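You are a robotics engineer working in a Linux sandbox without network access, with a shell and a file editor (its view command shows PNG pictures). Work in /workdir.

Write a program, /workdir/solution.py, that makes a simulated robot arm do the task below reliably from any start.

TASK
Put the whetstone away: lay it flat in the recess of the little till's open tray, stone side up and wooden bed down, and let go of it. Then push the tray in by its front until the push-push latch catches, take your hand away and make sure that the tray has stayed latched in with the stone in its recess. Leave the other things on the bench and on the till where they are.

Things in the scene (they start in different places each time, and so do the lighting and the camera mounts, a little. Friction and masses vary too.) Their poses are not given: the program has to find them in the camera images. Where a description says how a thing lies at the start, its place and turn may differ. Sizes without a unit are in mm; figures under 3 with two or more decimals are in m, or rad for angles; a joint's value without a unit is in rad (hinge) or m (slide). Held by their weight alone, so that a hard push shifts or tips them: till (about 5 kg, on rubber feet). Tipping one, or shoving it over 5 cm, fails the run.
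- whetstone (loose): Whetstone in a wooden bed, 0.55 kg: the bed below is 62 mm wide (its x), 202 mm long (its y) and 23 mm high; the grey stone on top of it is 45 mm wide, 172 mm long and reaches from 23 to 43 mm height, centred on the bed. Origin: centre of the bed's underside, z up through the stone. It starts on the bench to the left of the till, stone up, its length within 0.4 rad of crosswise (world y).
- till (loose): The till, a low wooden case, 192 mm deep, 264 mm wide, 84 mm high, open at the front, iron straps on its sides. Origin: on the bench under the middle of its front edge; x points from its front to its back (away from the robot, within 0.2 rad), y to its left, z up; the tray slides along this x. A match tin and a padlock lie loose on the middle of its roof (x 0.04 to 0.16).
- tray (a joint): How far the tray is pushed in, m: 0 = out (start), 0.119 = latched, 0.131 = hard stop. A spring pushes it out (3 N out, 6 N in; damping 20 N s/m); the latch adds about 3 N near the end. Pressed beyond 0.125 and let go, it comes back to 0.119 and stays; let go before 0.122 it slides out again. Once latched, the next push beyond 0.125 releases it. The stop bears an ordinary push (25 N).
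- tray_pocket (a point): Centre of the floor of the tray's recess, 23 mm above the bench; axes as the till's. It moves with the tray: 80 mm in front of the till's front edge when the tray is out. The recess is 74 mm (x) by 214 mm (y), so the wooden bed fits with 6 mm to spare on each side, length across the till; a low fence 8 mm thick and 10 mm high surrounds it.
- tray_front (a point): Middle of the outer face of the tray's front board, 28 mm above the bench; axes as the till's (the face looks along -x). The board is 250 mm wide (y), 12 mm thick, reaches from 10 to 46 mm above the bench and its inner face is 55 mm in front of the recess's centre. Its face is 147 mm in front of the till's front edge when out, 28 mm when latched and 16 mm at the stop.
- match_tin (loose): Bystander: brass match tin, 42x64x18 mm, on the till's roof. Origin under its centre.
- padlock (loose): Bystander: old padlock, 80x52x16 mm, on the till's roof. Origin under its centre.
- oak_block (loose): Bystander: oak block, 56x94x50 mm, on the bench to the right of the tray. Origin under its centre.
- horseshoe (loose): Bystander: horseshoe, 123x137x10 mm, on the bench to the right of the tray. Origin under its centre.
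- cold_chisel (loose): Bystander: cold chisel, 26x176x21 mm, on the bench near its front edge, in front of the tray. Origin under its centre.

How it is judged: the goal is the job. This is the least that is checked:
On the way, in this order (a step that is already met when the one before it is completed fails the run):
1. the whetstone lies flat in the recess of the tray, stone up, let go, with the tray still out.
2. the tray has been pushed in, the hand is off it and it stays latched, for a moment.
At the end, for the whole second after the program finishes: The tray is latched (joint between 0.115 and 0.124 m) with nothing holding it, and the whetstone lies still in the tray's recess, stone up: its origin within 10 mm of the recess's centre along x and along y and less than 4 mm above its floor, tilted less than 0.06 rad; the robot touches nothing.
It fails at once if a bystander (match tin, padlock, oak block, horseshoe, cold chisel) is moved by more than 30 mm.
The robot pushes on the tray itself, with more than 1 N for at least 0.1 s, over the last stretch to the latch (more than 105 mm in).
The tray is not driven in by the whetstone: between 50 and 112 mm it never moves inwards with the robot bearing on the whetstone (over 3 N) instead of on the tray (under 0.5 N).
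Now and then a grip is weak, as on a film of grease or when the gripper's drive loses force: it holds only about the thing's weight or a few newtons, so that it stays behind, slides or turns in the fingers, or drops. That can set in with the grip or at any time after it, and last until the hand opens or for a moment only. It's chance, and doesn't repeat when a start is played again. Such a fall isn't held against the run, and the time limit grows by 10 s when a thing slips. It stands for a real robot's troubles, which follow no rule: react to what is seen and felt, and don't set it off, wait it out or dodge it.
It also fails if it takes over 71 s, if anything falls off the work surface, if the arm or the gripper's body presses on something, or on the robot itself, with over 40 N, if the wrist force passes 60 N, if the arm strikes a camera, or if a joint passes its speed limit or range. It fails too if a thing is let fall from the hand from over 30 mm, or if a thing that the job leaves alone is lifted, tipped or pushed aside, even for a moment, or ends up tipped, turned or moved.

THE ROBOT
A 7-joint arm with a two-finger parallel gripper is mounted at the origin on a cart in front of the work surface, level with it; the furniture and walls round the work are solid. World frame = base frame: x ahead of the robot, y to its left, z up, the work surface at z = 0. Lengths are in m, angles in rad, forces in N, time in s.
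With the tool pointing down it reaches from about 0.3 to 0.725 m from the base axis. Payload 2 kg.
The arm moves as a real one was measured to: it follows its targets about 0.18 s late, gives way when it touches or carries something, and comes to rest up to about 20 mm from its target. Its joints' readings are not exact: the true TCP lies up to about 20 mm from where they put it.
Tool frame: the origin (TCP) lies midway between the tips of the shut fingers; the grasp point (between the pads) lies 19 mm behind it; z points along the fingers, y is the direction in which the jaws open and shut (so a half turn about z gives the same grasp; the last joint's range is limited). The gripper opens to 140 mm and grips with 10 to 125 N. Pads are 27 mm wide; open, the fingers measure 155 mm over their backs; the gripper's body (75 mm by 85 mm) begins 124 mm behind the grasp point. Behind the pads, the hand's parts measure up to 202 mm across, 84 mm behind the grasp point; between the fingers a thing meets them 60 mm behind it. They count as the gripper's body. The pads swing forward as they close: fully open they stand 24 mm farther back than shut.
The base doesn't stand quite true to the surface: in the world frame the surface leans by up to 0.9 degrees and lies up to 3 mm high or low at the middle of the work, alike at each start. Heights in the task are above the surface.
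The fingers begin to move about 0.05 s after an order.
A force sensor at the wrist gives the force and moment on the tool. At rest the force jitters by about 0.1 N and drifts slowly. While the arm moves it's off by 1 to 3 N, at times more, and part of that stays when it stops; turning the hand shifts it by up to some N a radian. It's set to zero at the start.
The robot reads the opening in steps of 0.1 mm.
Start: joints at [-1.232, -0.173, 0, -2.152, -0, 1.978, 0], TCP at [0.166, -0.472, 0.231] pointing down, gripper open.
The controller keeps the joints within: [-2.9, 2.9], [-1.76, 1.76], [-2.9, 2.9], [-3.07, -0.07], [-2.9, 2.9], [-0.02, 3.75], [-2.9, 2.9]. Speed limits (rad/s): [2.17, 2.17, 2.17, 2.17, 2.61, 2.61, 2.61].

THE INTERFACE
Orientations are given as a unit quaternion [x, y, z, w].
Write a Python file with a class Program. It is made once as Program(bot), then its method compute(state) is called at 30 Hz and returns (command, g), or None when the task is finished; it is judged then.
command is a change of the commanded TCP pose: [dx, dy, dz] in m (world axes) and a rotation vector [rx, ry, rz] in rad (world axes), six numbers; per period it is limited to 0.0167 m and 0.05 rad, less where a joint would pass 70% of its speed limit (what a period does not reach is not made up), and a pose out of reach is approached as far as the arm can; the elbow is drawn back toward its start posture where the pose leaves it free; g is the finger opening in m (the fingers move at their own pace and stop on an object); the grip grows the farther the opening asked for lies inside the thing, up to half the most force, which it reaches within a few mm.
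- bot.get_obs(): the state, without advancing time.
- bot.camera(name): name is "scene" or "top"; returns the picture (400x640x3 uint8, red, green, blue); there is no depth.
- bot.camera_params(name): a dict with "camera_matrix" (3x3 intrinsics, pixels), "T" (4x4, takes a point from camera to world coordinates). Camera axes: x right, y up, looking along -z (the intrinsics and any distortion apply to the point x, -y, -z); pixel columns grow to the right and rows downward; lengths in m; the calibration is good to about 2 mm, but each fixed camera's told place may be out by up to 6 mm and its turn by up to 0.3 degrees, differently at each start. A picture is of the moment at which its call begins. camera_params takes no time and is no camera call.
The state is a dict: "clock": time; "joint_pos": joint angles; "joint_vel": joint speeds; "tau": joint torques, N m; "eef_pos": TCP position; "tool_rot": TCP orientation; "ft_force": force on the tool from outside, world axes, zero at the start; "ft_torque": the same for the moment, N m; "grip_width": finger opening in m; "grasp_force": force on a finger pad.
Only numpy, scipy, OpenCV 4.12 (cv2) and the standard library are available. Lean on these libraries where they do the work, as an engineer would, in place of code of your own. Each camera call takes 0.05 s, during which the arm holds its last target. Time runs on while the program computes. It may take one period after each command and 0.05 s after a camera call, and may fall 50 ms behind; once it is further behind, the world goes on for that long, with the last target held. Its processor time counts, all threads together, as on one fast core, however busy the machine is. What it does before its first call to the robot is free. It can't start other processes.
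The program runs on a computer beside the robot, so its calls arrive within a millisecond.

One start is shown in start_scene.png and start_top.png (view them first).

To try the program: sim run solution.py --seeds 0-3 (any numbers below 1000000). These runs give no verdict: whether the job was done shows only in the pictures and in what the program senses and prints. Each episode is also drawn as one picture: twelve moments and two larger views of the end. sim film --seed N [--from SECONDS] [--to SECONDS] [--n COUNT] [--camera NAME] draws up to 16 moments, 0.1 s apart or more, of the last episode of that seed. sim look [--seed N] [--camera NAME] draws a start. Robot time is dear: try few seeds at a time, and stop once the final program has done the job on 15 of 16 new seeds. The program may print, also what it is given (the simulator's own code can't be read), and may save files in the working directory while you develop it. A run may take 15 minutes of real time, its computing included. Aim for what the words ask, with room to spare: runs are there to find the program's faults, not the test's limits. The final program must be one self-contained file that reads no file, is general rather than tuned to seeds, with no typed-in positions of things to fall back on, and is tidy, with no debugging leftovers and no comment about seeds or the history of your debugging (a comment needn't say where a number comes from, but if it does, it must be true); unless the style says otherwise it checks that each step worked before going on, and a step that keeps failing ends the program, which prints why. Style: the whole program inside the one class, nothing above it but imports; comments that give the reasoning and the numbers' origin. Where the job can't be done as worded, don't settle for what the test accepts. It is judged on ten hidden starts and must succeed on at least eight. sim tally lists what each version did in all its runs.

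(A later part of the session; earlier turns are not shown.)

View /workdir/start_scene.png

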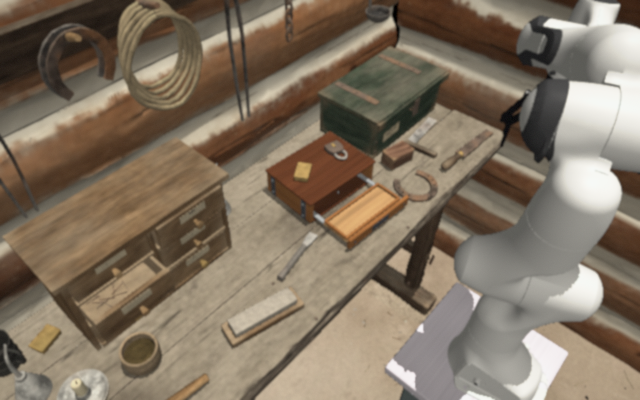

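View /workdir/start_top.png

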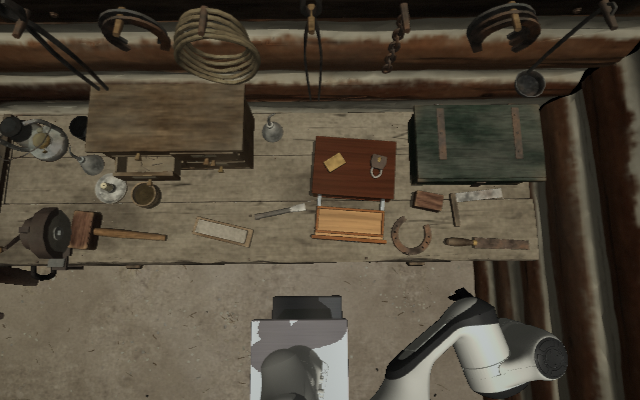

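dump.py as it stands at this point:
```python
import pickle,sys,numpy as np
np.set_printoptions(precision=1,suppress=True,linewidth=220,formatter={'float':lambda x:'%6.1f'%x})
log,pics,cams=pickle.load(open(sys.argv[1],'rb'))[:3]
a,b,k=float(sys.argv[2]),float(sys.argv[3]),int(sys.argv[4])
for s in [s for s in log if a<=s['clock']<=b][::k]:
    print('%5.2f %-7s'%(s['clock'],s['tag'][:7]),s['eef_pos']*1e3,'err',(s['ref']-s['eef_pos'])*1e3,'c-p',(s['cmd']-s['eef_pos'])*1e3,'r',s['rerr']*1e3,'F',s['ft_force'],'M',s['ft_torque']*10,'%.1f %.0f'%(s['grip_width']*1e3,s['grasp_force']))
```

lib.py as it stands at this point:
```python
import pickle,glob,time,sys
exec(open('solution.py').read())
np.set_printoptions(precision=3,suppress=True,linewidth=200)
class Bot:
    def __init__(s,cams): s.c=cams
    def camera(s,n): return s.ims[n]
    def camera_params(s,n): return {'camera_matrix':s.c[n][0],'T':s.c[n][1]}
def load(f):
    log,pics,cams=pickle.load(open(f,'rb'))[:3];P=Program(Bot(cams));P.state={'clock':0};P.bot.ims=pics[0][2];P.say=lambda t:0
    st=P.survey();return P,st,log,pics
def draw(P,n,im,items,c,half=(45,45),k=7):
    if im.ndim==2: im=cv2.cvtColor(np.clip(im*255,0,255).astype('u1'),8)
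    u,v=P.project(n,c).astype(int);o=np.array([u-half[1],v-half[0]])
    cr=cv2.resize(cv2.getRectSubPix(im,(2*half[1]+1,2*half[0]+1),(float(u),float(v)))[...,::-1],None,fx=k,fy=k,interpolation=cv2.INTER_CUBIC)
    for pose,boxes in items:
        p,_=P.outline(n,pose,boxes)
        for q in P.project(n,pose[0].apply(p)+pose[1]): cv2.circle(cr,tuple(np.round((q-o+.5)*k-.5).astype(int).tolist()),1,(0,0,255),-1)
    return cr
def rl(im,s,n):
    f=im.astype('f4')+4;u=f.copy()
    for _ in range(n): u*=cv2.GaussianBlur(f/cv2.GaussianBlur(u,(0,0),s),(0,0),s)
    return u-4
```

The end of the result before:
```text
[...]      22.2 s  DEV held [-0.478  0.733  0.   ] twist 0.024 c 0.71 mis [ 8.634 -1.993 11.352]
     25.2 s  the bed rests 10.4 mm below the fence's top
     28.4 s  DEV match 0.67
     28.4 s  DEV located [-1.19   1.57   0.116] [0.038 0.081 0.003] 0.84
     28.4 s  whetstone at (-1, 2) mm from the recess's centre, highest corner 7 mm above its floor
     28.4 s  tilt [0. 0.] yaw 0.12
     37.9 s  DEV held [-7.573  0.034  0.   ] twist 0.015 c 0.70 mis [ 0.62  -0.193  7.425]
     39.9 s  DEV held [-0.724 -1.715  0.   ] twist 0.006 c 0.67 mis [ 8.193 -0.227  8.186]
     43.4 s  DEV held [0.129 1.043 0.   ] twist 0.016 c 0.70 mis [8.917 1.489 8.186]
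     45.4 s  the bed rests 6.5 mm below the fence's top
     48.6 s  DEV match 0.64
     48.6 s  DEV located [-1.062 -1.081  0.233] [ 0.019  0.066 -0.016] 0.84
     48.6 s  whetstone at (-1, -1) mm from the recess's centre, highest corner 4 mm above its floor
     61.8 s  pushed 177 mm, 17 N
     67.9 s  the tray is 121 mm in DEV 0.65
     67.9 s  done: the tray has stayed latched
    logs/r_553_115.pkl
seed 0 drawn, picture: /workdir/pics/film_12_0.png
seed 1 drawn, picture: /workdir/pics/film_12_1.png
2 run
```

```bash
cd /workdir; python3 dump.py logs/r_632_126.pkl 3.6 26.5 5 | cut -c1-170
```

```bash
cd /workdir; python3 dump.py logs/r_553_115.pkl 50 66 4| cut -c1-170; cat > v12.py <<'E'
from lib import *
rows=[]
for f in sys.argv[1:]:
  P,st,log,pics=load(f);P.say=print
  for tag,s,ims in pics[1:]:
    if len(ims)<2: continue
    P.bot.ims=ims;c=P.on_till([-.06,0,.04])
    try: it=[(P.locate_stone(),[P.STONE])]
    except RuntimeError: it=[]
    rows.append(np.hstack([draw(P,n,x,it,c,(36,48),5) for n in P.CAMERAS for x in (ims[n],.7+P.picture(n)*1.2)]))
cv2.imwrite('a.png',np.vstack(rows))
E
python3 v12.py logs/r_632_126.pkl logs/r_553_115.pkl
```

View /workdir/a.png

```text
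 3.60 pic.mov [ 564.6  240.4  142.5] err [   5.5   11.2    0.5] c-p [  18.5   14.0    0.3] r [  -6.0   -6.1   -5.0] F [  -0.2    0.5   -1.0] M [  -3.4   -1.7   -0.1] 25.0
 3.77 pic.mov [ 571.5  250.3  140.2] err [  -1.3    1.3   -7.2] c-p [  10.4    4.4   -5.7] r [  -8.9   -6.4   -1.4] F [   0.4    0.3    0.0] M [  -3.3   -1.8   -0.2] 25.0
 3.93 pic.mov [ 572.8  252.1  136.8] err [  -2.7   -0.5  -26.3] c-p [   7.6    2.1  -23.4] r [  -5.0   -6.2   -1.2] F [  -0.7    0.4    0.0] M [  -3.8   -1.0    0.1] 25.0
 4.10 pic.mov [ 575.7  253.0  125.2] err [  -5.6   -1.4  -38.3] c-p [   1.3    0.4  -39.5] r [  -4.5   -0.9    2.8] F [   0.6   -0.3    1.1] M [  -3.6   -1.7   -0.1] 25.0
 4.27 pic.mov [ 574.3  252.9   98.9] err [  -4.1   -1.2  -25.4] c-p [   0.7   -0.1  -28.2] r [  -3.5   -2.0    9.1] F [   0.4   -0.8    0.3] M [  -3.9   -1.4   -0.1] 25.0
 4.43 pic.set [ 570.3  252.7   73.7] err [  -0.2   -1.1   -0.7] c-p [   5.4   -0.4   -0.5] r [  -1.3  -10.1   12.8] F [  -0.6    0.3   -1.5] M [  -4.0   -1.3    0.1] 25.0
 4.60 pic.set [ 570.3  252.4   67.2] err [  -0.2   -0.8    5.8] c-p [   5.5   -0.5    9.6] r [   2.4  -10.0   13.4] F [  -0.1    0.0   -0.1] M [  -4.1   -1.1    0.0] 25.0
 4.77 pic.set [ 572.1  251.7   68.3] err [  -2.0   -0.1    4.7] c-p [   2.3    0.2   10.7] r [   6.3   -2.4    7.4] F [  -0.4   -0.3   -0.1] M [  -3.5   -1.3   -0.1] 25.0
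 4.93 pic.set [ 573.9  250.6   70.9] err [  -3.8    1.1    2.1] c-p [  -1.7    2.2    8.6] r [   9.1    4.9    2.0] F [   0.3    0.5   -0.1] M [  -3.6   -1.2   -0.1] 25.0
 5.10 pic.set [ 574.6  251.5   73.0] err [  -4.5    0.1   -0.0] c-p [  -4.8    1.2    6.0] r [   4.2    7.3    1.2] F [  -0.4    0.0   -0.2] M [  -3.7   -1.1    0.0] 25.0
 5.27 pic.set [ 574.3  252.3   73.0] err [  -4.2   -0.7   -0.0] c-p [  -6.6   -0.2    5.9] r [   1.0    6.5    1.1] F [   0.1   -0.4    0.1] M [  -3.8   -1.2   -0.0] 25.0
 5.43 pic.fee [ 573.2  252.3   72.1] err [  -3.1   -0.7    0.2] c-p [  -6.8   -0.6    6.6] r [   0.4    4.6    0.8] F [  -0.0   -0.0   -0.2] M [  -3.8   -1.2   -0.1] 25.0
 5.60 pic.fee [ 572.2  252.0   71.8] err [  -2.0   -0.4   -3.2] c-p [  -6.6   -0.3    3.2] r [   0.5    3.7    0.7] F [  -0.1   -0.0    0.1] M [  -3.7   -1.3   -0.0] 25.0
 5.77 pic.fee [ 570.3  251.3   70.0] err [  -0.2    0.3   -5.1] c-p [  -4.5    0.6    1.3] r [   1.5    0.5   -0.0] F [   0.3   -0.1    0.1] M [  -3.6   -1.2    0.0] 25.0
 5.93 pic.fee [ 568.0  250.5   67.4] err [   2.2    1.2   -6.1] c-p [  -0.6    2.2    0.3] r [   3.0   -4.1   -0.9] F [   0.5    0.1    0.2] M [  -3.7   -1.3   -0.0] 25.0
 6.10 pic.fee [ 566.5  249.9   65.4] err [   3.7    1.7   -7.8] c-p [   3.1    3.7   -1.4] r [   3.7   -6.8   -1.4] F [   0.1    0.5   -0.0] M [  -3.6   -1.3    0.0] 25.0
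 6.27 pic.fee [ 567.1  250.0   63.9] err [   3.1    1.6   -9.9] c-p [   4.0    4.5   -3.5] r [   3.0   -2.9   -0.7] F [  -0.2   -0.2   -0.2] M [  -3.7   -1.4   -0.0] 25.0
 6.43 pic.fee [ 567.4  250.2   62.0] err [   2.7    1.4  -11.7] c-p [   4.9    5.0   -5.3] r [   2.4   -0.2   -0.3] F [  -0.2    0.1   -0.0] M [  -3.6   -1.3   -0.0] 25.0
 6.60 pic.fee [ 567.9  250.5   58.8] err [   2.2    1.1  -12.2] c-p [   5.4    5.1   -5.8] r [   1.7    0.2   -0.1] F [  -0.2   -0.1    0.1] M [  -3.7   -1.3   -0.0] 25.0
 6.77 pic.fee [ 568.3  250.7   54.6] err [   1.8    0.9  -11.7] c-p [   5.9    5.4   -5.2] r [   1.1   -0.2    0.0] F [  -0.2    0.0   -0.3] M [  -3.7   -1.2   -0.0] 25.0
 6.93 pic.mov [ 568.7  250.8   53.1] err [   1.1    0.6   -7.3] c-p [   5.7    5.4   -0.9] r [   0.1    0.1    1.0] F [  -3.4   -1.4    7.5] M [  -5.1   10.0    2.0] 25.0
 7.10 pic.mov [ 568.9  250.9   53.3] err [  -0.1   -0.1    4.2] c-p [   5.1    5.1   10.7] r [  -0.1    0.6    1.6] F [  -2.5   -0.8    4.0] M [  -5.4    6.6    1.4] 25.0
 7.27 pic.set [ 569.8  251.4   54.3] err [  -1.1   -0.5    3.8] c-p [   3.6    4.3   12.4] r [   0.1    3.0    1.1] F [  -0.3    0.5   -0.3] M [  -3.7   -1.2   -0.0] 25.0
 7.43 pic.set [ 571.9  252.1   56.4] err [  -3.3   -1.3    1.7] c-p [  -0.8    2.7   12.2] r [  -1.4    7.5    1.3] F [   0.0    0.2   -0.3] M [  -3.8   -1.2   -0.1] 25.0
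 7.60 pic.set [ 573.3  252.0   58.9] err [  -4.6   -1.2   -0.8] c-p [  -4.8    2.2    8.8] r [  -2.2   11.8    2.3] F [   0.2    0.3   -0.2] M [  -3.8   -1.2   -0.1] 25.0
 7.77 pic.set [ 573.7  252.0   59.5] err [  -5.0   -1.2   -1.4] c-p [  -7.8    1.6    7.2] r [  -2.4   13.0    2.5] F [   0.2    0.3   -0.3] M [  -3.8   -1.1   -0.1] 25.0
 7.93 pic.set [ 572.5  251.8   59.0] err [  -3.8   -1.0   -0.9] c-p [  -8.3    1.2    7.4] r [  -1.7    9.6    1.8] F [   0.3    0.7   -0.1] M [  -3.7   -1.1   -0.0] 25.0
 8.10 pic.set [ 570.8  251.4   58.3] err [  -2.1   -0.6   -0.2] c-p [  -7.4    1.4    8.1] r [  -0.7    4.9    0.9] F [   0.3    0.4    0.1] M [  -3.7   -1.2   -0.0] 25.0
 8.27 pic.wai [ 570.1  251.1   57.9] err [  -1.4   -0.3    0.2] c-p [  -7.2    1.6    8.7] r [  -0.4    2.7    0.6] F [   0.1    0.2    0.1] M [  -3.7   -1.2    0.0] 43.2
 8.43 pic.mov [ 569.7  251.1   57.7] err [  -1.0   -0.2    0.3] c-p [  -7.3    1.6    9.0] r [  -0.2    1.6    0.4] F [  -0.2   -0.1    0.4] M [  -3.8   -1.1   -0.0] 84.9
 8.60 pic.mov [ 569.5  251.1   57.5] err [  -0.8   -0.3   -4.6] c-p [  -7.3    1.5    4.5] r [  -0.1    0.9    0.2] F [   0.1    0.0    0.1] M [  -3.7   -1.3   -0.1] 94.9
 8.77 pic.mov [ 569.4  251.1   57.3] err [  -0.7   -0.3  -12.8] c-p [  -7.6    1.3   -4.7] r [  -0.3    0.8   -0.2] F [   0.4    0.1    0.1] M [  -3.6   -1.5   -0.1] 94.9
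 8.93 pic.mov [ 566.4  250.2   54.5] err [   2.3    0.6  -16.9] c-p [  -3.0    2.7  -13.1] r [   0.7   -4.8   -1.8] F [  -0.8    0.1    0.6] M [  -3.6   -1.5   -0.0] 94.9
 9.10 pic.set [ 561.2  248.9   46.5] err [   7.5    1.9  -10.3] c-p [   7.0    5.1  -10.1] r [   3.0  -18.2   -4.3] F [  -0.8   -0.2   -0.1] M [  -3.8   -1.0    0.1] 94.9
 9.27 pic.set [ 562.7  249.3   38.1] err [   5.9    1.5   -2.0] c-p [   8.4    5.5   -2.0] r [   2.3  -16.2   -3.4] F [   0.3    0.0    0.0] M [  -3.7   -1.6   -0.0] 94.9
 9.43 pic.set [ 565.6  250.1   34.2] err [   3.1    0.7    1.9] c-p [   6.5    4.9    3.8] r [   1.3   -9.0   -1.8] F [  -0.1    0.2   -0.3] M [  -3.8   -1.5   -0.1] 94.9
 9.60 pic.set [ 566.7  250.6   34.4] err [   1.9    0.2    1.7] c-p [   6.0    4.4    4.5] r [   0.8   -5.4   -1.0] F [   0.2   -0.2    0.2] M [  -3.7   -1.4   -0.0] 94.9
 9.77 pic.set [ 567.4  250.7   34.5] err [   1.3    0.1    1.6] c-p [   5.8    4.3    5.2] r [   0.6   -3.5   -0.6] F [  -0.3   -0.2   -0.0] M [  -3.8   -1.3    0.0] 94.9
 9.93 pic.set [ 567.9  250.5   34.5] err [   0.8    0.3    1.6] c-p [   5.6    4.6    5.9] r [   0.5   -2.3   -0.3] F [  -0.2   -0.2    0.0] M [  -3.8   -1.3    0.0] 94.9
10.10 pic.set [ 568.1  250.6   34.6] err [   0.5    0.2    1.6] c-p [   5.6    4.7    6.7] r [   0.4   -1.6   -0.1] F [  -0.1   -0.3    0.2] M [  -3.8   -1.2   -0.1] 94.9
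10.27 pic.set [ 568.3  250.7   34.6] err [   0.4    0.1    1.6] c-p [   5.7    4.6    7.5] r [   0.4   -1.1   -0.1] F [  -0.1   -0.2    0.0] M [  -3.8   -1.3   -0.1] 94.9
10.43 pic.set [ 568.3  250.8   34.5] err [   0.4    0.1    1.6] c-p [   5.8    4.6    8.3] r [   0.4   -0.9   -0.0] F [  -0.0   -0.3    0.1] M [  -3.8   -1.3   -0.1] 94.9
10.60 pic.fin [ 568.5  250.7   34.6] err [   0.2    0.1    1.5] c-p [   5.7    4.6    8.8] r [   0.3   -0.6    0.1] F [   0.1   -0.2    0.3] M [  -3.8   -1.2   -0.0] 94.9
10.77 pic.fin [ 568.9  250.8   34.9] err [  -0.3   -0.0    1.2] c-p [   5.2    4.6    8.4] r [   0.1    0.2    0.2] F [  -0.2   -0.1    0.3] M [  -3.8   -1.3   -0.1] 84.5
10.93 pic.fin [ 569.1  250.9   35.0] err [  -0.4   -0.1    1.1] c-p [   5.1    4.5    8.3] r [   0.0    0.5    0.2] F [  -0.0   -0.1    0.1] M [  -3.7   -1.3   -0.0] 69.7
11.10 pic.fin [ 569.9  251.0   35.3] err [  -1.2   -0.1    0.8] c-p [   4.2    4.4    8.0] r [  -0.3    2.8    0.6] F [   2.2   -0.4   -0.3] M [  -3.6   -7.0   -1.0] 54.9
11.27 pic.fin [ 572.8  250.9   37.2] err [  -4.1   -0.1   -1.0] c-p [   1.3    4.4    6.2] r [  -1.5    9.6    1.9] F [   0.4    0.5   -3.0] M [  -4.7   -3.4   -0.6] 41.8
11.43 pic.fin [ 572.8  250.9   37.1] err [  -4.1   -0.1   -1.0] c-p [   1.3    4.4    6.2] r [  -1.3    9.6    1.8] F [  -0.9   -0.5    1.2] M [  -4.8    0.5    0.2] 41.8
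11.60 pic.mov [ 572.8  250.9   37.1] err [  -0.0    0.0    1.0] c-p [   1.3    4.4    7.2] r [   0.0    0.0    0.0] F [  -1.0   -0.7    1.2] M [  -4.8    0.9    0.4] 41.8
11.77 pic.mov [ 572.9  250.9   37.2] err [  -0.0   -0.0   10.7] c-p [   1.3    4.4   16.8] r [   0.2    0.2   -0.0] F [  -0.7   -0.5   -0.6] M [  -5.0   -0.2    0.1] 41.8
11.93 pic.mov [ 573.0  251.0   37.5] err [  -0.2   -0.1   26.0] c-p [   1.1    4.3   35.6] r [   0.7    0.9   -0.4] F [   0.1   -0.1   -5.3] M [  -7.1   -1.6   -0.0] 41.8
12.10 pic.mov [ 574.5  251.3   44.0] err [  -1.7   -0.4   35.6] c-p [  -1.6    3.7   53.5] r [  -0.2    5.8   -1.6] F [  -0.0    0.1   -6.5] M [  -7.3   -1.8   -0.1] 41.8
12.27 pic.mov [ 574.8  251.7   65.5] err [  -2.0   -0.8   25.4] c-p [  -2.9    2.9   46.8] r [  -2.7    4.0   -7.8] F [  -0.4    0.8   -5.4] M [  -6.9   -1.5   -0.1] 41.8
12.43 pic.set [ 575.1  251.5   90.1] err [  -2.3   -0.6    3.0] c-p [  -4.6    2.7   20.7] r [  -5.9    8.6  -13.4] F [  -0.0    0.5   -3.1] M [  -6.5   -2.0   -0.2] 41.8
12.60 pic.set [ 574.0  251.4   99.7] err [  -1.2   -0.5   -6.5] c-p [  -3.8    2.8    6.8] r [  -6.1   10.2  -12.3] F [   0.3    0.4   -3.2] M [  -6.6   -1.4   -0.0] 41.8
12.77 pic.set [ 572.3  251.6   97.6] err [   0.6   -0.7   -4.4] c-p [  -1.4    2.2    7.0] r [  -4.0    3.9   -7.2] F [  -0.1    0.3   -4.5] M [  -6.8   -1.6   -0.0] 41.8
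12.93 car.mov [ 571.2  251.2   94.5] err [   0.1   -5.1   -1.4] c-p [  -0.8   -2.3   10.0] r [  -2.1   -0.9   -6.9] F [   0.1   -0.1   -4.7] M [  -7.0   -1.7   -0.1] 41.8
13.10 car.mov [ 571.3  248.9   93.0] err [  -7.7  -27.1   -0.1] c-p [  -7.9  -23.3   11.8] r [  -0.6   -1.2  -17.2] F [   0.3    1.5   -4.4] M [  -4.9   -2.0   -0.1] 41.8
13.27 car.mov [ 570.7  234.8   89.0] err [ -18.2  -47.7    3.6] c-p [ -21.0  -45.1   18.0] r [   7.2   -5.7  -18.0] F [  -0.1    2.4   -5.0] M [  -4.0   -3.2   -0.3] 41.8
13.43 car.mov [ 562.6  203.1   86.1] err [ -20.9  -49.5    6.2] c-p [ -27.0  -48.0   24.7] r [  13.8  -14.9  -14.4] F [  -0.0    1.7   -4.4] M [  -4.9   -2.9   -0.2] 41.8
13.60 car.mov [ 549.6  162.4   90.3] err [ -14.5  -29.6    1.8] c-p [ -22.5  -25.3   20.7] r [   7.6  -15.4  -11.6] F [   0.2   -0.4   -6.0] M [  -8.2   -2.6   -0.1] 41.8
13.77 car.set [ 534.8  132.7   96.2] err [  -0.4   -2.1   -4.1] c-p [  -6.2    6.2   11.5] r [   2.7  -13.0    0.2] F [  -0.8   -2.5   -3.3] M [ -10.9   -1.0    0.2] 41.8
13.93 car.set [ 526.3  128.4   97.5] err [   8.1    2.2   -5.4] c-p [   7.6   10.7    7.0] r [   0.5   -7.8    3.4] F [  -1.3   -0.5   -4.1] M [  -7.4   -0.2    0.2] 41.8
14.10 car.set [ 526.0  131.3   95.5] err [   8.4   -0.7   -3.4] c-p [  12.4    6.7    7.8] r [   0.1   -2.1    1.5] F [  -0.5    0.6   -4.4] M [  -6.4   -1.1    0.0] 41.8
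14.27 car.set [ 527.3  131.4   94.9] err [   7.0   -0.8   -2.7] c-p [  14.2    6.1    7.1] r [   0.4    1.5    1.2] F [  -0.2   -0.1   -4.5] M [  -6.7   -1.5   -0.1] 41.8
14.43 car.set [ 527.8  131.2   93.0] err [   6.5   -0.6   -0.8] c-p [  16.8    6.1    9.0] r [   1.0    1.8    0.6] F [   0.0   -0.0   -5.0] M [  -6.9   -1.5   -0.0] 41.8
14.60 car.set [ 528.7  131.3   91.4] err [   5.6   -0.7    0.8] c-p [  18.6    5.7   11.3] r [   1.3    0.6    0.0] F [  -0.2    0.1   -4.8] M [  -7.0   -1.0   -0.0] 41.8
14.77 car.set [ 532.1  131.7   91.6] err [   2.3   -1.2    0.5] c-p [  15.8    4.5   11.3] r [   0.9    3.0    0.0] F [   0.1    0.3   -4.3] M [  -6.7   -1.5   -0.1] 41.8
14.98 car.mov [ 535.2  131.5   92.0] err [  -0.3   -7.6    0.1] c-p [  12.0   -2.5   10.8] r [   0.6    5.4    0.6] F [  -0.0    0.3   -4.8] M [  -6.6   -1.5   -0.2] 41.8
15.15 car.mov [ 536.0  128.2   91.7] err [   0.5  -22.5    0.4] c-p [  12.0  -17.1   11.5] r [   0.5    6.3   -0.1] F [  -0.9    1.3   -4.7] M [  -5.4   -0.8   -0.0] 41.8
15.32 car.mov [ 539.0  114.8   91.5] err [  -0.2  -36.0    0.6] c-p [   9.4  -31.1   12.0] r [   0.9   11.0    0.4] F [  -0.6    1.1   -5.1] M [  -5.0   -0.8    0.0] 41.8
15.48 car.mov [ 542.6   88.6   91.0] err [  -0.9  -42.7    1.1] c-p [   5.7  -36.5   13.2] r [   2.7   15.9    3.0] F [  -0.2    0.6   -3.9] M [  -5.9   -1.4   -0.1] 41.8
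15.65 car.mov [ 542.2   55.8   91.1] err [   2.6  -46.2    1.0] c-p [   9.0  -37.6   13.5] r [   1.6    7.7    3.7] F [   0.9   -1.1   -5.2] M [  -6.8   -0.8   -0.0] 41.8
15.82 car.mov [ 543.6   21.9   92.6] err [   4.5  -49.1   -0.4] c-p [  11.3  -39.4   11.6] r [  -0.7    3.8    3.5] F [   0.3    0.2   -4.5] M [  -7.1   -0.9   -0.0] 41.8
15.98 car.mov [ 546.7  -12.3   93.4] err [   4.3  -49.5   -1.3] c-p [  11.2  -40.4    9.9] r [  -2.2    3.9    3.0] F [   0.1    0.2   -4.4] M [  -7.1   -1.2   -0.1] 41.8
16.15 car.mov [ 549.7  -46.7   92.9] err [   3.9  -44.8   -0.8] c-p [  10.9  -37.0   10.1] r [  -3.5    2.8    2.9] F [   0.9    0.1   -5.5] M [  -7.6   -1.2   -0.0] 41.8
16.32 car.mov [ 552.7  -78.5   92.0] err [   2.8  -35.0    0.1] c-p [   9.7  -28.1   11.2] r [  -4.7    1.9    3.5] F [   0.4   -0.3   -4.7] M [  -8.3   -1.1   -0.0] 41.8
16.48 car.mov [ 555.8 -103.4   91.6] err [   0.7  -21.7    0.5] c-p [   7.0  -16.1   12.0] r [  -5.9    1.9    4.0] F [   0.5   -0.5   -5.3] M [  -8.8   -1.3   -0.1] 41.8
16.65 car.set [ 558.3 -118.5   91.5] err [  -1.7   -7.7    0.6] c-p [   3.2   -4.0   12.5] r [  -7.1    2.4    4.2] F [   0.1   -0.7   -4.7] M [  -8.9   -1.3   -0.1] 41.8
16.82 car.set [ 559.1 -124.2   91.4] err [  -2.5   -2.0    0.7] c-p [   1.1    0.8   13.0] r [  -5.2    1.1    3.3] F [   0.4   -0.2   -4.7] M [  -8.2   -1.3   -0.2] 41.8
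17.03 sea.mov [ 558.7 -124.2   91.3] err [   2.1   -3.2   -2.5] c-p [   4.8   -1.2   10.2] r [  -2.5   -0.5   -2.2] F [   0.2   -0.1   -4.3] M [  -7.4   -1.4   -0.1] 41.8
17.20 sea.mov [ 559.2 -124.0   91.0] err [   7.7   -5.1   -6.9] c-p [   9.7   -4.6    5.9] r [  -3.2   -0.4   -3.3] F [  -0.1    0.1   -4.5] M [  -6.9   -0.7    0.1] 41.8
17.37 sea.set [ 561.9 -126.3   88.4] err [   5.0   -2.8   -4.2] c-p [   9.8   -3.5    6.1] r [  -3.3   -1.6   -2.1] F [   0.1   -0.2   -4.8] M [  -7.5   -1.4   -0.1] 41.8
17.53 sea.set [ 564.5 -128.5   84.5] err [   2.4   -0.7   -0.4] c-p [   8.4   -1.3   10.2] r [  -3.2   -4.6   -2.1] F [   0.1   -0.0   -5.8] M [  -7.8   -1.4   -0.2] 41.8
17.70 sea.fee [ 566.4 -128.9   82.4] err [   0.5   -0.3   -1.2] c-p [   6.3   -1.0    9.6] r [  -3.6   -5.8   -4.0] F [  -0.2   -0.0   -5.1] M [  -7.7   -1.6   -0.1] 41.8
17.87 sea.fee [ 566.6 -128.3   82.2] err [   0.3   -0.9   -4.7] c-p [   6.1   -2.2    6.1] r [  -4.7   -5.7   -5.6] F [  -0.0    0.3   -4.6] M [  -7.4   -1.7   -0.1] 41.8
18.03 sea.fee [ 566.0 -128.2   81.0] err [   0.9   -1.0   -7.1] c-p [   7.2   -2.8    3.8] r [  -6.1   -7.7   -6.1] F [   0.1    0.1   -4.3] M [  -7.5   -1.8   -0.1] 41.8
18.20 sea.fee [ 565.5 -128.5   78.2] err [   1.4   -0.7   -8.0] c-p [   8.6   -2.8    2.8] r [  -6.9  -10.0   -6.0] F [  -0.4   -0.3   -5.1] M [  -7.5   -1.1    0.0] 41.8
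18.37 sea.fee [ 567.9 -129.5   74.9] err [  -1.0    0.3   -8.4] c-p [   5.3   -1.4    2.4] r [  -4.2   -5.3   -5.1] F [   0.2   -0.4   -4.1] M [  -7.7   -1.5   -0.1] 41.8
18.53 sea.fee [ 569.1 -129.6   71.2] err [  -2.2    0.4   -8.3] c-p [   2.6   -1.0    2.5] r [  -2.4   -2.1   -4.4] F [   0.1   -0.0   -4.0] M [  -7.5   -1.7   -0.1] 41.8
18.70 sea.wai [ 568.8 -129.2   68.7] err [  -2.0   -0.0   -8.1] c-p [   2.0   -1.6    2.8] r [  -1.5   -0.6   -4.6] F [  -1.2    0.8   -0.4] M [  -6.1    2.6   -0.1] 41.8
18.87 sea.mov [ 568.8 -129.1   68.6] err [   0.0    0.0    0.2] c-p [   1.2   -1.6    3.1] r [   0.0    0.0    0.0] F [  -1.5    1.1    0.6] M [  -4.8    3.2   -0.1] 41.8
19.08 sea.mov [ 568.8 -129.1   68.5] err [   0.0    0.0    5.2] c-p [   1.3   -1.6    8.2] r [  -0.6    0.3   -0.4] F [  -1.6    1.0    1.0] M [  -4.5    3.3   -0.2] 41.8
19.25 sea.set [ 568.8 -129.5   69.0] err [   0.0    0.3    6.6] c-p [   1.3   -1.0   11.0] r [   0.6    0.8   -2.3] F [  -1.2    1.0   -1.5] M [  -5.4    1.7   -0.0] 41.8
19.42 sea.set [ 568.8 -129.7   69.3] err [  -0.0    0.5    6.3] c-p [   1.2   -0.5   14.9] r [   0.7    1.3   -3.2] F [  -0.7    0.6   -2.8] M [  -6.3    0.7   -0.1] 41.8
19.58 sea.set [ 568.9 -130.0   69.9] err [  -0.1    0.9    5.7] c-p [   1.0    0.3   17.0] r [   1.2    2.1   -3.2] F [   0.4    0.4   -4.7] M [  -7.3   -1.3   -0.0] 41.8
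19.75 sea.set [ 569.1 -130.2   70.5] err [  -0.3    1.1    5.1] c-p [   0.7    1.1   18.9] r [   1.7    2.4   -1.8] F [  -0.0    0.2   -4.7] M [  -7.3   -1.2   -0.1] 41.8
19.92 sea.set [ 569.9 -130.0   72.2] err [  -1.1    0.9    3.4] c-p [  -0.7    1.3   18.6] r [   2.7    4.5   -0.3] F [   0.1   -0.1   -4.5] M [  -7.3   -1.1   -0.1] 41.8
20.08 sea.set [ 570.7 -129.9   74.1] err [  -1.9    0.7    1.5] c-p [  -2.7    1.5   17.0] r [   3.6    7.2    0.5] F [   0.1    0.4   -4.8] M [  -7.0   -1.0   -0.1] 41.8
20.25 sea.mov [ 570.9 -130.0   74.8] err [  -7.0    0.8    0.6] c-p [  -8.9    2.0   16.3] r [   3.3    8.1    5.1] F [   0.1    0.3   -4.6] M [  -7.1   -1.1   -0.1] 41.8
20.42 sea.mov [ 570.3 -130.9   74.7] err [ -14.8    1.4    0.3] c-p [ -18.5    3.6   16.4] r [   2.8    7.4   12.4] F [   0.7    0.1   -4.6] M [  -7.2   -1.9   -0.2] 41.8
20.58 sea.set [ 564.7 -131.4   74.1] err [ -12.4    1.8    0.7] c-p [ -19.7    5.1   17.4] r [   2.4    2.1   16.5] F [   0.9   -0.0   -4.6] M [  -7.3   -1.7   -0.1] 41.8
20.75 sea.set [ 555.9 -130.6   74.5] err [  -3.6    0.9    0.4] c-p [ -12.4    4.6   17.2] r [   1.6   -4.4   17.4] F [  -0.7   -0.0   -5.0] M [  -7.4   -0.8    0.1] 41.8
20.92 sea.set [ 551.1 -129.0   76.2] err [   1.2   -0.6   -1.3] c-p [  -5.9    2.4   14.5] r [   1.1   -5.6   15.4] F [  -0.7   -0.1   -5.2] M [  -7.2   -0.7    0.0] 41.8
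21.08 sea.set [ 550.2 -128.2   76.9] err [   2.1   -1.4   -2.1] c-p [  -3.6    0.6   12.5] r [   0.4   -4.0    8.6] F [   0.4   -0.1   -4.8] M [  -7.3   -2.1   -0.2] 41.8
21.25 sea.set [ 550.0 -128.6   76.8] err [   2.3   -1.1   -2.0] c-p [  -2.2    0.5   11.6] r [  -0.1   -3.0    4.2] F [   0.3    0.1   -4.5] M [  -7.3   -1.4    0.0] 41.8
21.42 sea.set [ 549.9 -129.1   76.9] err [   2.4   -0.6   -2.0] c-p [  -0.9    0.9   10.6] r [  -0.4   -2.3    2.4] F [   0.0    0.3   -4.4] M [  -7.3   -1.4   -0.0] 41.8
21.58 sea.set [ 550.0 -128.9   76.9] err [   2.4   -0.7   -2.0] c-p [   0.2    0.3    9.6] r [  -0.8   -2.0    1.3] F [  -0.0    0.4   -4.7] M [  -7.3   -1.4   -0.1] 41.8
21.75 sea.set [ 550.1 -128.5   76.9] err [   2.2   -1.1   -2.1] c-p [   1.2   -0.7    8.5] r [  -1.2   -1.8    0.5] F [   0.1    0.7   -4.7] M [  -7.1   -1.4   -0.1] 41.8
21.92 sea.set [ 550.1 -128.4   76.9] err [   2.2   -1.2   -2.1] c-p [   2.3   -1.4    7.5] r [  -1.4   -1.7    0.1] F [   0.2    0.4   -4.4] M [  -7.2   -1.5   -0.1] 41.8
22.08 sea.mov [ 549.9 -128.7   76.9] err [   2.3   -0.9   -2.0] c-p [   3.6   -1.5    6.5] r [  -1.3   -1.8    0.2] F [   0.2    0.3   -4.4] M [  -7.2   -1.4   -0.1] 41.8
22.30 sea.mov [ 549.5 -128.7   76.0] err [   2.5   -1.4   -1.2] c-p [   5.2   -2.4    6.9] r [  -1.7   -3.1    4.1] F [   0.1    0.5   -4.7] M [  -7.3   -1.5   -0.1] 41.8
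22.47 sea.set [ 549.2 -128.7   75.3] err [   2.8   -1.5   -0.4] c-p [   7.1   -3.2    7.6] r [  -1.9   -3.9    2.5] F [  -0.0    0.5   -4.7] M [  -7.2   -1.5   -0.0] 41.8
22.63 sea.set [ 548.9 -129.1   74.9] err [   3.1   -1.2   -0.0] c-p [   8.9   -3.5    8.1] r [  -2.0   -4.1    0.6] F [   0.0    0.1   -4.7] M [  -7.3   -1.5   -0.0] 41.8
22.80 sea.set [ 548.8 -129.3   74.9] err [   3.1   -1.0    0.0] c-p [  10.6   -3.7    8.1] r [  -1.9   -4.0   -0.4] F [   0.2    0.3   -4.8] M [  -7.3   -1.5   -0.0] 41.8
22.97 sea.set [ 549.2 -129.4   74.9] err [   2.7   -0.9   -0.0] c-p [  11.4   -4.0    8.1] r [  -1.3   -2.9   -0.7] F [  -0.1    0.1   -4.7] M [  -7.4   -1.4   -0.1] 41.8
23.13 sea.set [ 549.9 -129.5   74.7] err [   2.0   -0.8    0.1] c-p [  11.6   -4.3    8.4] r [  -0.5   -1.2   -0.8] F [   0.2   -0.0   -4.5] M [  -7.3   -1.5   -0.1] 41.8
23.30 sea.set [ 550.1 -129.7   74.4] err [   1.8   -0.6    0.4] c-p [  12.2   -4.4    8.9] r [  -0.2   -0.7   -0.8] F [   0.0    0.1   -4.6] M [  -7.3   -1.4   -0.0] 41.8
23.47 sea.set [ 550.5 -129.9   74.5] err [   1.4   -0.4    0.4] c-p [  12.5   -4.3    9.1] r [  -0.0   -0.3   -0.8] F [  -0.1   -0.0   -4.7] M [  -7.2   -1.2   -0.0] 41.8
23.63 sea.fee [ 551.4 -130.2   74.7] err [   0.6   -0.1   -0.4] c-p [  11.8   -3.9    8.3] r [   0.2    0.7   -0.9] F [   0.2   -0.1   -4.8] M [  -7.4   -1.4   -0.1] 41.8
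23.80 sea.fee [ 551.9 -130.3   74.7] err [   0.1    0.0   -2.8] c-p [  11.2   -3.8    5.9] r [   0.2    1.0   -1.1] F [   0.2   -0.0   -4.6] M [  -7.3   -1.4   -0.1] 41.8
23.97 sea.fee [ 551.7 -130.2   73.2] err [   0.2   -0.1   -3.8] c-p [  11.5   -4.0    4.9] r [  -0.3   -0.2   -1.0] F [   0.1    0.0   -4.8] M [  -7.2   -1.1   -0.1] 41.8
24.13 sea.fee [ 552.1 -130.4   70.6] err [  -0.2    0.1   -3.8] c-p [  10.9   -3.6    4.9] r [   0.0   -0.5   -0.3] F [   0.2    0.2   -4.7] M [  -7.3   -1.4   -0.1] 41.8
24.30 sea.fee [ 552.5 -130.6   67.9] err [  -0.6    0.3   -3.6] c-p [  10.2   -3.3    5.1] r [   0.4   -0.7    0.2] F [   0.4   -0.1   -4.7] M [  -7.3   -1.4   -0.1] 41.8
24.47 sea.fee [ 552.9 -130.7   65.6] err [  -0.9    0.5   -3.7] c-p [   9.3   -2.9    5.0] r [   0.6   -1.0    0.7] F [  -0.3   -0.2   -4.3] M [  -7.3   -1.3   -0.1] 41.8
24.63 sea.fee [ 553.2 -130.9   63.4] err [  -1.3    0.6   -4.0] c-p [   8.2   -2.4    4.7] r [   0.8   -1.0    1.0] F [  -0.0    0.4   -4.6] M [  -7.2   -1.3   -0.0] 41.8
24.80 sea.fee [ 553.5 -131.1   61.3] err [  -1.6    0.8   -4.4] c-p [   7.0   -1.7    4.3] r [   1.0   -0.9    0.2] F [  -0.5    0.5   -4.4] M [  -7.1   -1.3   -0.0] 41.8
24.97 sea.fee [ 553.8 -131.3   59.1] err [  -1.8    1.0   -4.7] c-p [   5.8   -1.0    4.0] r [   1.1   -0.9   -0.4] F [  -0.4    0.4   -3.7] M [  -7.0   -0.6   -0.1] 41.8
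25.13 sea.fee [ 553.8 -131.2   58.7] err [  -1.9    0.9   -6.8] c-p [   4.8   -0.6    1.9] r [   0.9   -0.9   -0.4] F [  -0.6    0.3   -2.3] M [  -7.3    1.7   -0.3] 41.8
25.30 sea.wai [ 553.8 -131.1   58.2] err [  -1.9    0.8   -7.9] c-p [   3.8   -0.4    0.8] r [   1.2   -0.2   -0.3] F [  -0.9    0.3    0.2] M [  -6.2    3.5   -0.1] 41.8
25.47 let.fin [ 553.8 -131.1   58.2] err [  -1.9    0.8   -7.8] c-p [   3.1   -0.1    0.9] r [   1.0   -0.1   -0.2] F [  -0.8    0.5    0.6] M [  -5.7    3.7    0.2] 41.8
25.63 let.fin [ 553.8 -131.0   58.2] err [  -1.9    0.8   -7.8] c-p [   3.1   -0.1    0.9] r [   0.8   -0.0   -0.1] F [  -0.9    0.4    1.0] M [  -5.7    3.9    0.2] 41.8
25.80 let.fin [ 554.2 -131.3   57.6] err [  -2.3    1.0   -7.2] c-p [   2.7    0.1    1.5] r [   1.9    2.3   -0.6] F [  -0.4    0.0   -0.0] M [  -4.0   -0.6    0.0] 51.6
25.97 let.fin [ 555.0 -131.7   57.7] err [  -3.1    1.4   -7.4] c-p [   1.9    0.5    1.3] r [   2.8    4.8   -1.0] F [  -0.1    0.0    0.4] M [  -4.0   -0.8   -0.0] 66.0
26.13 let.fin [ 555.0 -131.8   57.7] err [  -3.1    1.5   -7.4] c-p [   1.9    0.6    1.3] r [   2.8    5.0   -1.1] F [  -0.1    0.1    0.2] M [  -4.0   -0.7   -0.1] 70.0
26.30 let.mov [ 555.1 -131.7   57.8] err [  -0.0   -0.0    5.3] c-p [   1.8    0.6    6.6] r [  -0.1    0.0   -0.0] F [   0.0    0.1    0.0] M [  -4.0   -0.8    0.0] 70.0
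26.47 let.mov [ 555.2 -131.7   58.0] err [  -0.1   -0.0   23.1] c-p [   1.7    0.5   25.0] r [  -0.0    0.4   -0.0] F [   0.1   -0.0   -0.3] M [  -4.0   -0.6   -0.0] 70.0
```

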